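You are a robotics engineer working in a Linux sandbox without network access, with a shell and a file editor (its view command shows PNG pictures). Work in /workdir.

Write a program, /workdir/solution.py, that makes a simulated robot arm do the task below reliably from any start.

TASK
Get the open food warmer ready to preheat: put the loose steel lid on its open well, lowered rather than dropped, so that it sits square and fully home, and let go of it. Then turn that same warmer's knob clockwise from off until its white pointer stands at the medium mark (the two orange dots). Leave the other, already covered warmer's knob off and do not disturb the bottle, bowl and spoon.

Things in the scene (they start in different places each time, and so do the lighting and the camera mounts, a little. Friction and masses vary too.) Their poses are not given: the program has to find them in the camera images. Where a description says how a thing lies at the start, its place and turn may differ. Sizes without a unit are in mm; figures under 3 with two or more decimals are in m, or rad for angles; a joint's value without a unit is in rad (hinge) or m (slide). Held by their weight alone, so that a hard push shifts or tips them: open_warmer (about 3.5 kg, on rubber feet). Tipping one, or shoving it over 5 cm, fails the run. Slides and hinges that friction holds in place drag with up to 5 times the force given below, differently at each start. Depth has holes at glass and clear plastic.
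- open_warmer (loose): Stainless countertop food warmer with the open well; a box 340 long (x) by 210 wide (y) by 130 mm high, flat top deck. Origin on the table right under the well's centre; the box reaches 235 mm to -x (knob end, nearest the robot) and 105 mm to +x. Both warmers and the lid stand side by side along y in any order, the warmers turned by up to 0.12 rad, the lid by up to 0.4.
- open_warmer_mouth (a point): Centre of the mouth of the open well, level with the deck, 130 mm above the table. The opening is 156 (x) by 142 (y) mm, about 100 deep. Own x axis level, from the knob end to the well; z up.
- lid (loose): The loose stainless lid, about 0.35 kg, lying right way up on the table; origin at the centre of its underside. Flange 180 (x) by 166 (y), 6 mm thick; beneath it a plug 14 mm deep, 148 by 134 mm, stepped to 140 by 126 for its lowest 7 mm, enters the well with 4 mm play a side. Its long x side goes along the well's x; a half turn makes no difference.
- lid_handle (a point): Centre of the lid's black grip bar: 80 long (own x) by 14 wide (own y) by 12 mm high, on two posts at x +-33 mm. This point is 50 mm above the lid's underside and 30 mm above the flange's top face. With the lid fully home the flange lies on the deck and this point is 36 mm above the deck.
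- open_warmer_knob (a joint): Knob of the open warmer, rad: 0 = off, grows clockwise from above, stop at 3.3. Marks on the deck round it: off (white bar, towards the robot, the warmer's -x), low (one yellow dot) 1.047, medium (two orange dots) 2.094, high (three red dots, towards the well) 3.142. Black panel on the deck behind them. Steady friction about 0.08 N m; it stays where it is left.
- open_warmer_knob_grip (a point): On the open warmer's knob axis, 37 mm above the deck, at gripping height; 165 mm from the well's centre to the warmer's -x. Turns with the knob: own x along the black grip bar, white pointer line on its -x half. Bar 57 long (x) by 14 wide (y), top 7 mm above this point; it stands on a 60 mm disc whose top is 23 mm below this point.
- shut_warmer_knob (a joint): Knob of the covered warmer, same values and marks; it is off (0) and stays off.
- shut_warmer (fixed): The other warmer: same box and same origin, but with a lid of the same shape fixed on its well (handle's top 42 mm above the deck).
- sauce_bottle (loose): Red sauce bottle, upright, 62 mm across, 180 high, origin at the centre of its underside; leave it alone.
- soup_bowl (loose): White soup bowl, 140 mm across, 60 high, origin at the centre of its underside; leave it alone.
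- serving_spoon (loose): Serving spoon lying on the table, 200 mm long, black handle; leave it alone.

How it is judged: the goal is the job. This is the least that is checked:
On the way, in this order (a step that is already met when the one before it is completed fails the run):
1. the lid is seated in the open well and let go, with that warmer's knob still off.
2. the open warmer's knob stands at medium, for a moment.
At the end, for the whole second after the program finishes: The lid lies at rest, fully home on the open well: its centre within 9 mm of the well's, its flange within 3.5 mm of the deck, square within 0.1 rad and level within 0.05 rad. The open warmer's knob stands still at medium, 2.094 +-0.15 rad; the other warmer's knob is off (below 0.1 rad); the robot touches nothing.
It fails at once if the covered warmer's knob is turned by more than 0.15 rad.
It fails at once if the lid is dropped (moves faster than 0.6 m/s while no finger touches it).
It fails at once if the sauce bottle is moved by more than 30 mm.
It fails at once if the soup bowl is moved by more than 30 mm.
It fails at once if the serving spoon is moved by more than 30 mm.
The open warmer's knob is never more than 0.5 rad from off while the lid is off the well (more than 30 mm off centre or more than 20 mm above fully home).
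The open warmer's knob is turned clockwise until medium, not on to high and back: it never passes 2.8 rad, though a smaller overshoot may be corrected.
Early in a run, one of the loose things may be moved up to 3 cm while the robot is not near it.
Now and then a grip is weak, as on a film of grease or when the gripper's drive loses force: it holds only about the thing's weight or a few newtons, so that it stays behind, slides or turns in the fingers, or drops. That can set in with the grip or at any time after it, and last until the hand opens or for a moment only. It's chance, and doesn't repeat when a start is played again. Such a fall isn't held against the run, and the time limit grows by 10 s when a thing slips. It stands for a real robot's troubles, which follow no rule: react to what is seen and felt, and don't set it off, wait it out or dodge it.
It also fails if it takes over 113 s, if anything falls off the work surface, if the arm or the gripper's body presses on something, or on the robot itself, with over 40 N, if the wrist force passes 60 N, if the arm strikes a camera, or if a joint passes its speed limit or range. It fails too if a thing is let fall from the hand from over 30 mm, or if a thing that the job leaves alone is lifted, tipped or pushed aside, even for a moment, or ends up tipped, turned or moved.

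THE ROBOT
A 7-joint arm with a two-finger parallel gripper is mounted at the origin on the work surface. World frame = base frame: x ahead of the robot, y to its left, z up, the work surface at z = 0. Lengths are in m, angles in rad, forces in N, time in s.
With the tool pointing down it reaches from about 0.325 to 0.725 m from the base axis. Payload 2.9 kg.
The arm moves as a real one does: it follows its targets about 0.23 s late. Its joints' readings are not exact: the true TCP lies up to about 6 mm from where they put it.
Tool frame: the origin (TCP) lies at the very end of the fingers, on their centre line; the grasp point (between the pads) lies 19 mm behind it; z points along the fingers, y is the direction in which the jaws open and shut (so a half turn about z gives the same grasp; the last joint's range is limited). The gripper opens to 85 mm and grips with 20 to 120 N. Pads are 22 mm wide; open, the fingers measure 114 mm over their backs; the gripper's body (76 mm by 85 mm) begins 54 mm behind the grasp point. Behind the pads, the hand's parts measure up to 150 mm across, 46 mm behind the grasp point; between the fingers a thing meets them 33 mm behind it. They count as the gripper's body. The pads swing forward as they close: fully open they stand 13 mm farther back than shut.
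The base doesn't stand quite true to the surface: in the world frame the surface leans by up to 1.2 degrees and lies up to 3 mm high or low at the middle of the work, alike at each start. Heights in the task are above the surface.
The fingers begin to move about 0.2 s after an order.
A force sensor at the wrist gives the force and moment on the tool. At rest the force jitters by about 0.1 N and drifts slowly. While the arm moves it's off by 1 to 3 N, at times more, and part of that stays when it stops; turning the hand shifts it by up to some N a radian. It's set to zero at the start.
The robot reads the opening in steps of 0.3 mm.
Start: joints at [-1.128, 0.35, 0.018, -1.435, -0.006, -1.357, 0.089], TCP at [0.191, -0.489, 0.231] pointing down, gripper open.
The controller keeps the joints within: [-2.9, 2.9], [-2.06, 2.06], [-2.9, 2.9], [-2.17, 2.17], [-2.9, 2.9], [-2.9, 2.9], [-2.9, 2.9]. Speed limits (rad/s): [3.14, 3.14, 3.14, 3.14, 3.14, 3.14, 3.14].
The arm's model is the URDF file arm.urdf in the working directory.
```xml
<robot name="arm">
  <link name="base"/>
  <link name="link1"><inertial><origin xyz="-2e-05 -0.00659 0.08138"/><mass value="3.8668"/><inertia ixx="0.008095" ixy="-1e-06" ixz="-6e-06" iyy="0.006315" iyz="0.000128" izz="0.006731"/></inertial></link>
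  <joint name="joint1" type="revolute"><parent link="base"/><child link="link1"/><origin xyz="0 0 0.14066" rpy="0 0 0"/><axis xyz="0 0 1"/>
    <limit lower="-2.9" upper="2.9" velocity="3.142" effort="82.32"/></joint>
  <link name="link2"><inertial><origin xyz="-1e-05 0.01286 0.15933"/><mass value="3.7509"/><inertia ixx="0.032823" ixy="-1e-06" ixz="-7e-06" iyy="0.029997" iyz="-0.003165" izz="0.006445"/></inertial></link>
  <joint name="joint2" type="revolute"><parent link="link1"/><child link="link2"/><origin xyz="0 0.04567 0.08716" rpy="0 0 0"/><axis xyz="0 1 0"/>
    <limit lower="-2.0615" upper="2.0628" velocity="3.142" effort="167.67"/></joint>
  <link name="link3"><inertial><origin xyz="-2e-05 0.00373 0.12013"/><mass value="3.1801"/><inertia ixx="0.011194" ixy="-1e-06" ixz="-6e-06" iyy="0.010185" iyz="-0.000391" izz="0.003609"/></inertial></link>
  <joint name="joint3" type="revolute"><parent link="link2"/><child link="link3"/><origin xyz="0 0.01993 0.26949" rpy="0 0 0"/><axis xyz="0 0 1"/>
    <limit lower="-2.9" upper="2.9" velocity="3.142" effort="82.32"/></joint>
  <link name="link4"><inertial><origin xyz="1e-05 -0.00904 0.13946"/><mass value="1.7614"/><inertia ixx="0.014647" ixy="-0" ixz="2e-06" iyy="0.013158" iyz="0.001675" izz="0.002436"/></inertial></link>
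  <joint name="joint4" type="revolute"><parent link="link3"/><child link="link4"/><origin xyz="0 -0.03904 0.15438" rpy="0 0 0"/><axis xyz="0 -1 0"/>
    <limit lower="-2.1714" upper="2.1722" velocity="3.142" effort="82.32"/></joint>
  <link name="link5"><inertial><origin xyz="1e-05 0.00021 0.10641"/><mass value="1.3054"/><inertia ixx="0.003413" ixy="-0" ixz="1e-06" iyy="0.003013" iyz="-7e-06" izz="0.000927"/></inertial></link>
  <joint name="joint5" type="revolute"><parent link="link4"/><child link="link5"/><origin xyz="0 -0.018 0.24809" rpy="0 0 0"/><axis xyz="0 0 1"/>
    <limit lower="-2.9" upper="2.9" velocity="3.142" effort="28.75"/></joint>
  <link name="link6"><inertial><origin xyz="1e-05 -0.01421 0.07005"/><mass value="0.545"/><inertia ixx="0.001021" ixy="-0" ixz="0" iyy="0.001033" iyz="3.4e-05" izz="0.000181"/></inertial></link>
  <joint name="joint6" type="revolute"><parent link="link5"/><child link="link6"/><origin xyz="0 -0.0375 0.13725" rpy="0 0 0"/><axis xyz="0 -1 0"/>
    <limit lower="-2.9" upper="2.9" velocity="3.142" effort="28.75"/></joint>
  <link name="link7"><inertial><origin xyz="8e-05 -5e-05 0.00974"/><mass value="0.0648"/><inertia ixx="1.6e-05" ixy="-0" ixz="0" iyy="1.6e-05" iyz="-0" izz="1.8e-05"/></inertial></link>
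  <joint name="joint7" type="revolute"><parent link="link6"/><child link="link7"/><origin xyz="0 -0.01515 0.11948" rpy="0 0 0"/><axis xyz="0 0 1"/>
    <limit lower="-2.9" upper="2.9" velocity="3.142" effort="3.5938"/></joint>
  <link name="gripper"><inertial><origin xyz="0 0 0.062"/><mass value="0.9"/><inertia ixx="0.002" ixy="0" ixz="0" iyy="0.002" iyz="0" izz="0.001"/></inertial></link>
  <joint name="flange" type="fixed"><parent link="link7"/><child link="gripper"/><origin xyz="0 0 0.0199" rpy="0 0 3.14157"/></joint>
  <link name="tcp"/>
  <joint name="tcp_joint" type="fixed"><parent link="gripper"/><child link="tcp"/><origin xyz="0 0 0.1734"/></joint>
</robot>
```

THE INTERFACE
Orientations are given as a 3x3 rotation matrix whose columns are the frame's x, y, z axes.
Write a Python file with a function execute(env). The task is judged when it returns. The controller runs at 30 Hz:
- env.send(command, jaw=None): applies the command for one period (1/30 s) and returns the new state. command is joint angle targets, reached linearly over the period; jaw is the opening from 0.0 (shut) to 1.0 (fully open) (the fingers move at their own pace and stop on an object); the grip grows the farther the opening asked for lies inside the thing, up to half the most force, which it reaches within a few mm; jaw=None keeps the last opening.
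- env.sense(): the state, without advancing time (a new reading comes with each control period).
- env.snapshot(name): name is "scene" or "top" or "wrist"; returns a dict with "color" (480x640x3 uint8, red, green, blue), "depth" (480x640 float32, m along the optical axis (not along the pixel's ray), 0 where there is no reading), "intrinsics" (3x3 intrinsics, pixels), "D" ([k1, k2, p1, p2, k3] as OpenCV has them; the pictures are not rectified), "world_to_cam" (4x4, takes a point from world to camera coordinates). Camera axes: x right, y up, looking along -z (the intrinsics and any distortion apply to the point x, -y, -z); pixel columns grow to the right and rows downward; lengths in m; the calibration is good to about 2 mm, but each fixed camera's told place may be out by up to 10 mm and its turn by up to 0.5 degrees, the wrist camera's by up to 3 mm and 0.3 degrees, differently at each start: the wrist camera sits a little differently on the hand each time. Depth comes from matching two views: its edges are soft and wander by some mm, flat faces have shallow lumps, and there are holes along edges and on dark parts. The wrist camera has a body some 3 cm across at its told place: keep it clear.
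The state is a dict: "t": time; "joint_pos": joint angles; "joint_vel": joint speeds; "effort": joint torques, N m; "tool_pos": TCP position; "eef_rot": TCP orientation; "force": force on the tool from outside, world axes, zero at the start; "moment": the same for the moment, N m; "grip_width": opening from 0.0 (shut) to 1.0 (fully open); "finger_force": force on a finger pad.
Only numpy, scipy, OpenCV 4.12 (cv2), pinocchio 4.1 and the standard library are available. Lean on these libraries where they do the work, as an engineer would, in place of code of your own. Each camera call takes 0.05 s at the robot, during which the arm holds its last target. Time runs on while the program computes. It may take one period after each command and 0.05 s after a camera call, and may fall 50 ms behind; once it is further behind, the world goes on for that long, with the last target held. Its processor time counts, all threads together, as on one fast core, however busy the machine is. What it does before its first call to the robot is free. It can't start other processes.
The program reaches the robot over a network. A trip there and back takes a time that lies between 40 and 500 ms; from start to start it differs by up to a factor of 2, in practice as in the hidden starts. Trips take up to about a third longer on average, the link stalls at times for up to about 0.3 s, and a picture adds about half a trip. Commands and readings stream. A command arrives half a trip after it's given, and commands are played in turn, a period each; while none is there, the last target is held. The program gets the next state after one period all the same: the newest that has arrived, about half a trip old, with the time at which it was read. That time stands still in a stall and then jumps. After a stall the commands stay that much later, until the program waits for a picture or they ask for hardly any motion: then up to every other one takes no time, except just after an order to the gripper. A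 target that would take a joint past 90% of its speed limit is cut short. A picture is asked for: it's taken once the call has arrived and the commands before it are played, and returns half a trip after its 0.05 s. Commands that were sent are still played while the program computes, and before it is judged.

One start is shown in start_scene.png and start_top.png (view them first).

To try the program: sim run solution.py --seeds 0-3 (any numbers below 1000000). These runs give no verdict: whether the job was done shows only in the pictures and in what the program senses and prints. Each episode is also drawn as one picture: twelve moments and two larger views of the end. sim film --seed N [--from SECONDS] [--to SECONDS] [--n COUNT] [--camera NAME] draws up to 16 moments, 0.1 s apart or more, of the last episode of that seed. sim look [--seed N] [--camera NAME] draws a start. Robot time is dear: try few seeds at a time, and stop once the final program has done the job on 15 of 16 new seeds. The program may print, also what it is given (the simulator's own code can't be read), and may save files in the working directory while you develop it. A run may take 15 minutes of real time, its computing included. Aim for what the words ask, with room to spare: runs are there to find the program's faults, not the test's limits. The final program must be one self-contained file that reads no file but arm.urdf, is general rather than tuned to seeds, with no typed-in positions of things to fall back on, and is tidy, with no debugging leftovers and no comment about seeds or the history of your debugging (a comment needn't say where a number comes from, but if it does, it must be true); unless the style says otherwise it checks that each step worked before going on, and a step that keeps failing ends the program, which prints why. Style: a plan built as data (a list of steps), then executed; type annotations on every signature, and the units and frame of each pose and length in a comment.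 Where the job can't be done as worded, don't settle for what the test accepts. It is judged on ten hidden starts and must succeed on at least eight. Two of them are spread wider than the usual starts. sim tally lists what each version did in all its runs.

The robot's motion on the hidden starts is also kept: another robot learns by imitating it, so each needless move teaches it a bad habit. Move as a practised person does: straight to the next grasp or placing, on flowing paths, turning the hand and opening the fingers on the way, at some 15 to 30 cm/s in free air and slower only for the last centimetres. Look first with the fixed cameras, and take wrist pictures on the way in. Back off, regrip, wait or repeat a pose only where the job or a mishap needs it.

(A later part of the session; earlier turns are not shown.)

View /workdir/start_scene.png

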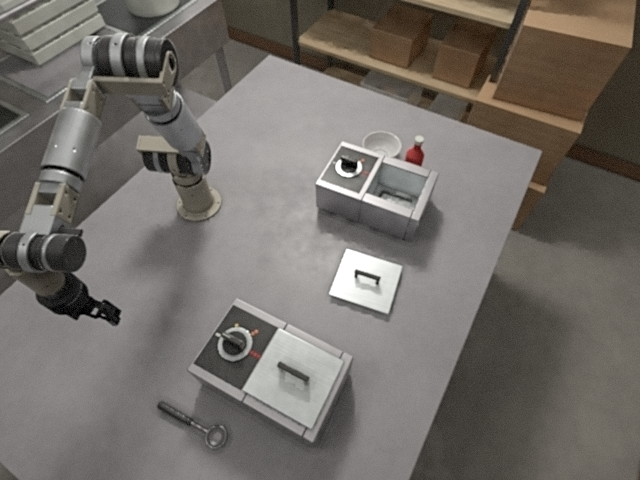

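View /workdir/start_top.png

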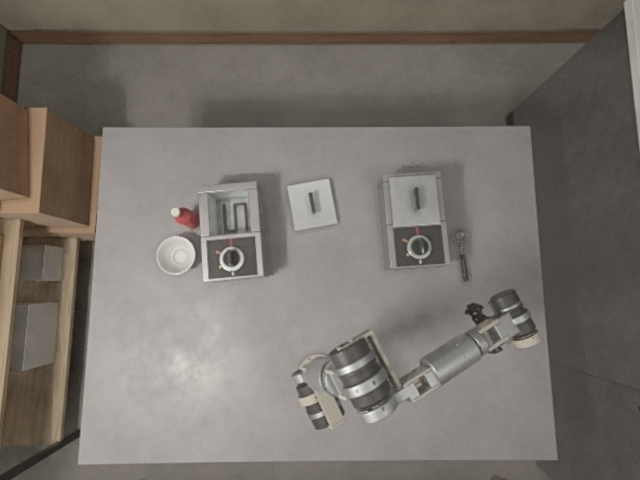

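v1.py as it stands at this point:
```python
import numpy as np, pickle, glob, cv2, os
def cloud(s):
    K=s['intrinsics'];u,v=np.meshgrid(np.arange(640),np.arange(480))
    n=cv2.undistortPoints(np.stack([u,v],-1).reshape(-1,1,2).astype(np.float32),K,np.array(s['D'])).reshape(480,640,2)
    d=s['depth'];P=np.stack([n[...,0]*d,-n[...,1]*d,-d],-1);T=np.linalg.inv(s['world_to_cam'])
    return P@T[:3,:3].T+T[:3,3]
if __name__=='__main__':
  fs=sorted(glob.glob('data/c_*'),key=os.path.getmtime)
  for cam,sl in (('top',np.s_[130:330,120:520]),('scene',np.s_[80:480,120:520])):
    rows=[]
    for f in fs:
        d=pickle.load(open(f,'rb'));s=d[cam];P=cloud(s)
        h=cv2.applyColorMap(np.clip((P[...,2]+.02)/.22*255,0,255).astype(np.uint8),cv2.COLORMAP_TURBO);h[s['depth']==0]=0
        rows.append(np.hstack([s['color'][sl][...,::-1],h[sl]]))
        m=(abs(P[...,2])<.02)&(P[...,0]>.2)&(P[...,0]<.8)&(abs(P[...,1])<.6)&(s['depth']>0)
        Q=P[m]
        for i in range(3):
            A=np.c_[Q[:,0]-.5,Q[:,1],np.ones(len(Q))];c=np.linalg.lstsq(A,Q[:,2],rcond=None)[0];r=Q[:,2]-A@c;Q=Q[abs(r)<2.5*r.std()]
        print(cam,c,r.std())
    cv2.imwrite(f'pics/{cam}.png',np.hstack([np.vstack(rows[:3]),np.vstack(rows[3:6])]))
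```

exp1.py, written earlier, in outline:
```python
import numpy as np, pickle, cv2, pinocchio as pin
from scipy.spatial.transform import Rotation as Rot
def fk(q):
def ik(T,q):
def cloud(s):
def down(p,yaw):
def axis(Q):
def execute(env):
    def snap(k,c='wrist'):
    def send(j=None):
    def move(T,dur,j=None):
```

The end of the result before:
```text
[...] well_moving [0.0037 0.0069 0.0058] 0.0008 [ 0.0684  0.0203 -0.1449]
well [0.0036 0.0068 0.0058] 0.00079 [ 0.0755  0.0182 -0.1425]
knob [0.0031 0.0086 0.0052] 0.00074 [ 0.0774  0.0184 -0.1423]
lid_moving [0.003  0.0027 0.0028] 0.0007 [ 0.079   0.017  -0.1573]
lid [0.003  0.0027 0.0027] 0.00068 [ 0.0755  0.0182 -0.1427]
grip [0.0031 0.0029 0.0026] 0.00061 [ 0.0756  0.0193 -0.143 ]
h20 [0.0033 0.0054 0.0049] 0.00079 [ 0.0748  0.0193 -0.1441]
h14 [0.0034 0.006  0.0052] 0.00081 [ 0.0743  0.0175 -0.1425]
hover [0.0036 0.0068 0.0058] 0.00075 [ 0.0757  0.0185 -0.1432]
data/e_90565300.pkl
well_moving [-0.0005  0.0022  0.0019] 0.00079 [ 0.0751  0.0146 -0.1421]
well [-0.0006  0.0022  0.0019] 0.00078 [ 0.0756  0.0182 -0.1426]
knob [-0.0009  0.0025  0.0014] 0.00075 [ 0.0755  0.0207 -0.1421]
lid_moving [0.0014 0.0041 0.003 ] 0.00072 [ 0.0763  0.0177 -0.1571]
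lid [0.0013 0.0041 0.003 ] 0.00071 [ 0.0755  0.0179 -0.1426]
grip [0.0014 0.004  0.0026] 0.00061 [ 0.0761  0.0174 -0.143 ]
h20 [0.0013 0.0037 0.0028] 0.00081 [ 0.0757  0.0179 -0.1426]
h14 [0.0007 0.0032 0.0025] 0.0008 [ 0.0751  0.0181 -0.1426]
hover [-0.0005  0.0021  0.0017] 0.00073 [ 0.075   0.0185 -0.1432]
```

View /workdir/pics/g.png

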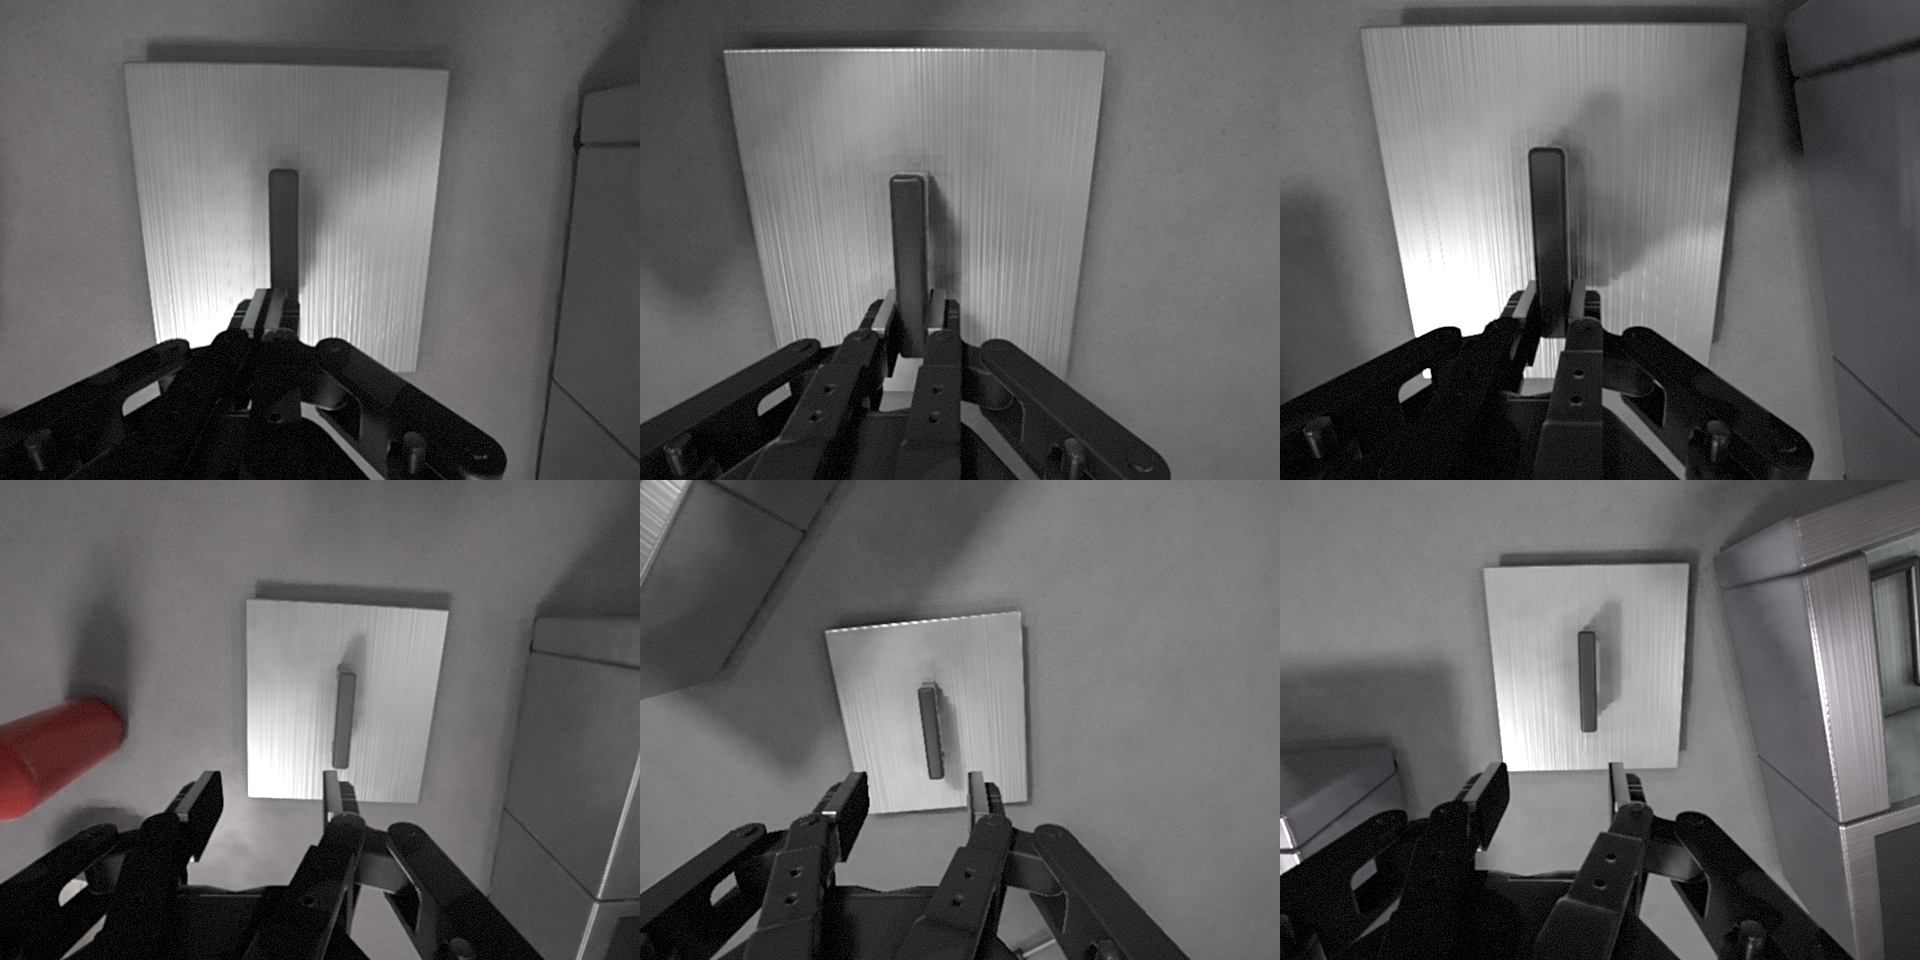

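```bash
cd /workdir; cat > plot.py <<'E'
import numpy as np, cv2
COL=[(0,0,220),(0,150,0),(220,0,0),(0,140,220),(160,0,160),(0,0,0)]
def plot(t,ys,title,lim=None,W=1500,H=170):
    im=np.full((H,W,3),255,np.uint8);ys=[np.asarray(y,float) for y in ys]
    lo,hi=lim or (min(y.min() for y in ys),max(y.max() for y in ys)+1e-9)
    X=lambda t:(t-t0)/(t1-t0)*(W-1);t0,t1=t[0],t[-1];Y=lambda y:np.clip((hi-y)/(hi-lo),0,1)*(H-6)+3
    for s in range(int(t0)+1,int(t1)+1):cv2.line(im,(int(X(s)),0),(int(X(s)),H),(225,)*3);cv2.putText(im,str(s),(int(X(s)),H-4),0,.35,(90,)*3)
    cv2.line(im,(0,int(Y(0))),(W,int(Y(0))),(190,)*3);cv2.line(im,(0,0),(W,0),0)
    for y,c in zip(ys,COL):cv2.polylines(im,[np.c_[X(t),Y(y)].astype(np.int32)],False,c,1,cv2.LINE_AA)
    cv2.putText(im,f'{title} [{lo:.4g},{hi:.4g}]',(5,14),0,.45,0);return im
E
cat > v4.py <<'E'
from v1 import *
from plot import *
from exp1 import fk
from scipy.signal import lfilter
fs=sorted(glob.glob('data/e_*'),key=os.path.getmtime)
d=pickle.load(open(fs[1],'rb'));L=d['log']
t=np.array([l[2]['t'] for l in L]);c=np.array([l[0] for l in L]);q=np.array([l[2]['joint_pos'] for l in L])
tt=np.arange(0,t[-1],1/120);C=c[np.clip(np.searchsorted(t,tt,'right')-1,0,None)]
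best=[]
for dl in np.arange(.1,.4,.02):
  for tau in np.arange(.02,.25,.02):
    a=np.exp(-1/120/tau);R=lfilter([1-a],[1,-a],C-C[0],axis=0)+C[0];r=np.array([np.interp(t-dl,tt,R[:,j]) for j in range(7)]).T
    best.append((np.abs(r-q).mean(),dl,tau,r))
e,dl,tau,r=min(best,key=lambda b:b[0]);print(e,dl,tau)
v=np.gradient(r,axis=0)*30
ims=[plot(t,[q[:,j]-r[:,j],np.tanh(v[:,j]*10)*.01],f'j{j+1}',(-.02,.02)) for j in range(7)]
E=np.array([fk(a)[:3,3]-fk(b)[:3,3] for a,b in zip(q,r)]);ims.append(plot(t,E.T,'xyz',(-.01,.01)))
cv2.imwrite('pics/p.png',np.vstack(ims))
s=d['h20'];o=[]
for s,sl in ((d['h20'],np.s_[40:200,0:200]),(d['well'],np.s_[80:240,280:480]),(d['lid'],np.s_[110:270,240:440]),(d['knob'],np.s_[180:340,160:360])):
    z=cloud(s)[...,2][sl];h=cv2.applyColorMap(((z*1000*6)%256).astype(np.uint8),cv2.COLORMAP_HSV);h[s['depth'][sl]==0]=0
    g=s['color'][sl][...,::-1];o.append(cv2.resize(np.hstack([g,(h*.4+g*.6).astype(np.uint8)]),None,fx=2.4,fy=2.4,interpolation=0))
cv2.imwrite('pics/z.png',np.vstack([np.hstack(o[:2]),np.hstack(o[2:])]))
E
python3 v4.py
```

View /workdir/pics/p.png

View /workdir/pics/z.png

```text
0.002419670882778372 0.28 0.12000000000000001
```

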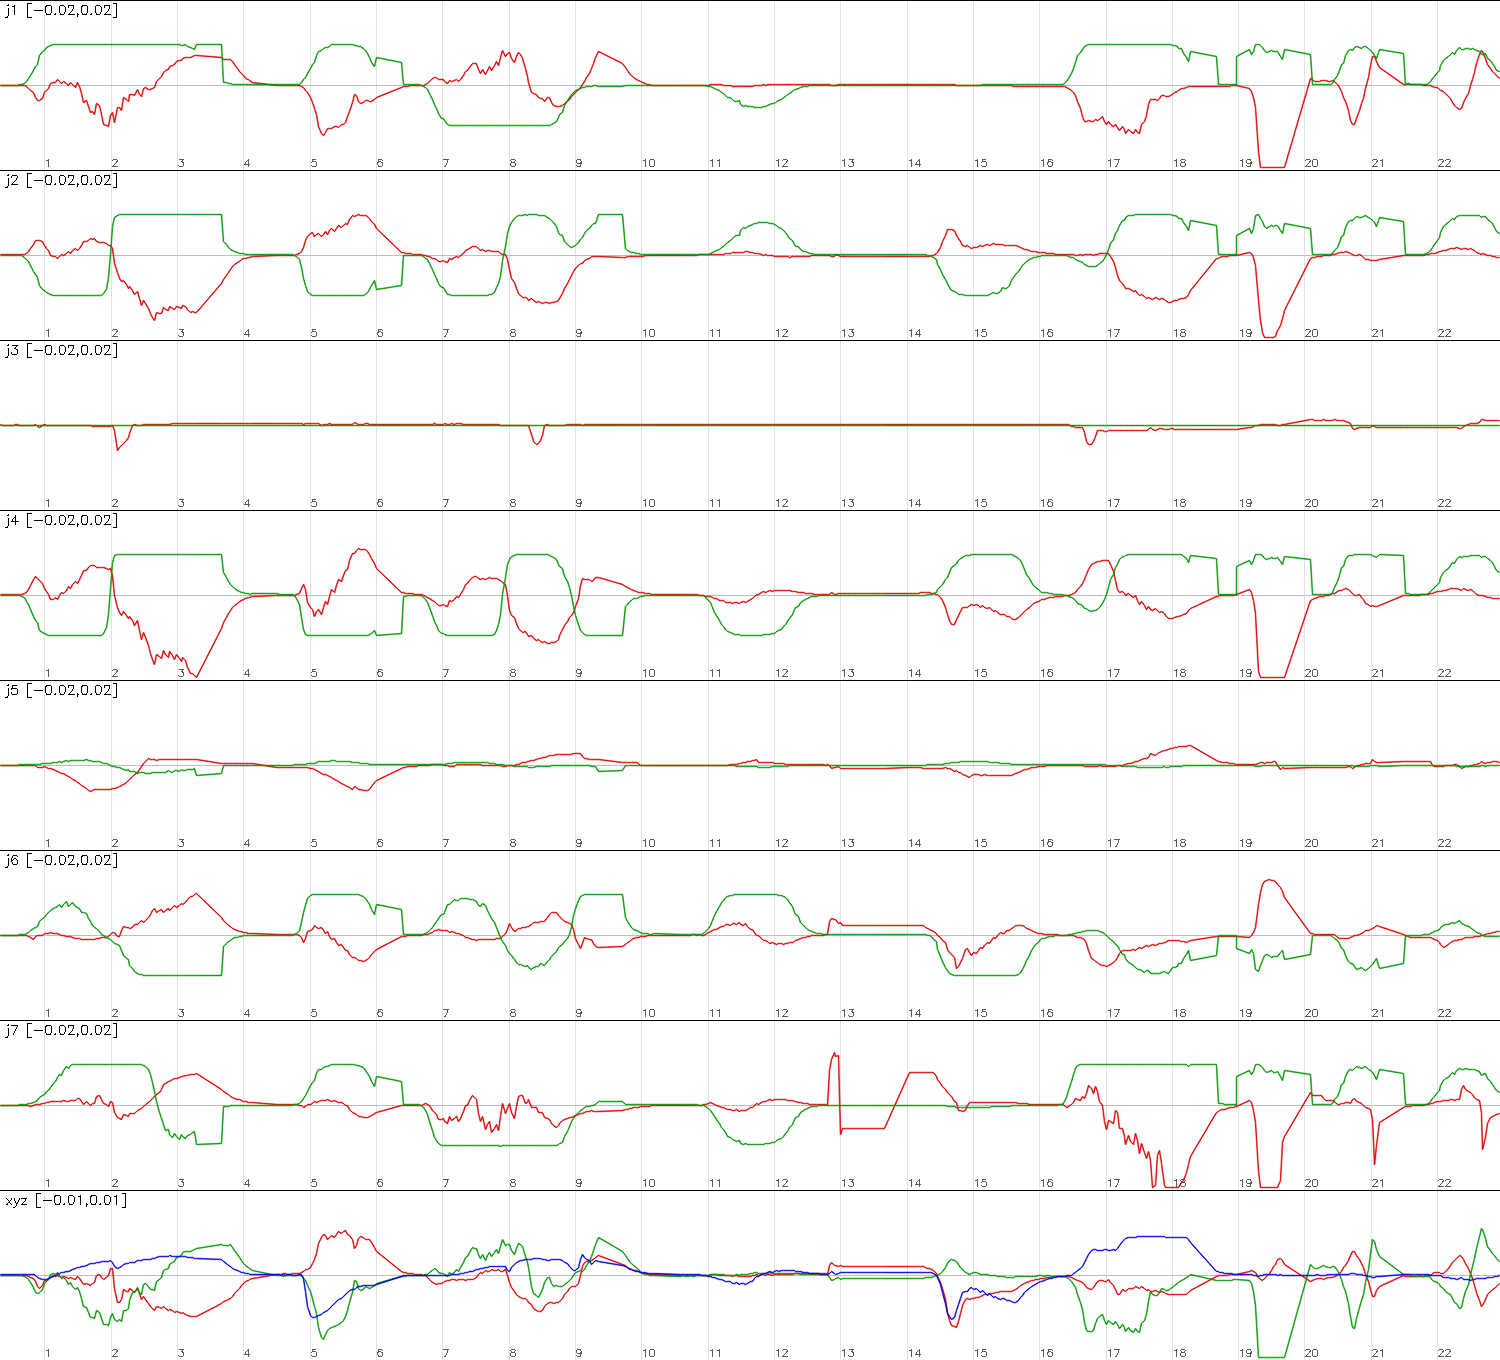

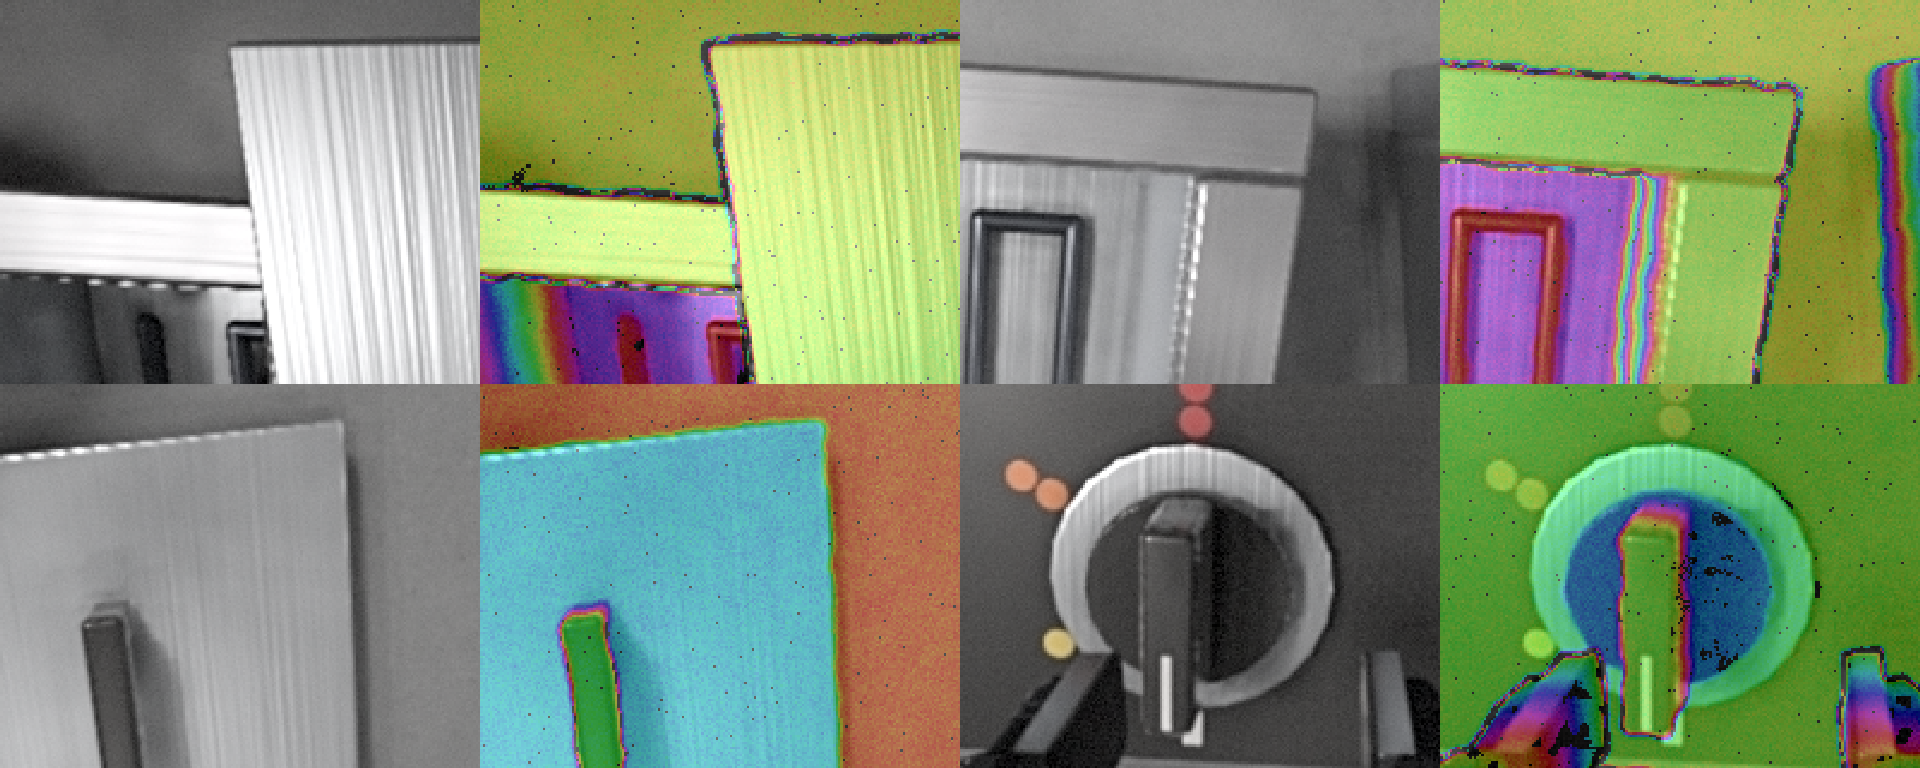

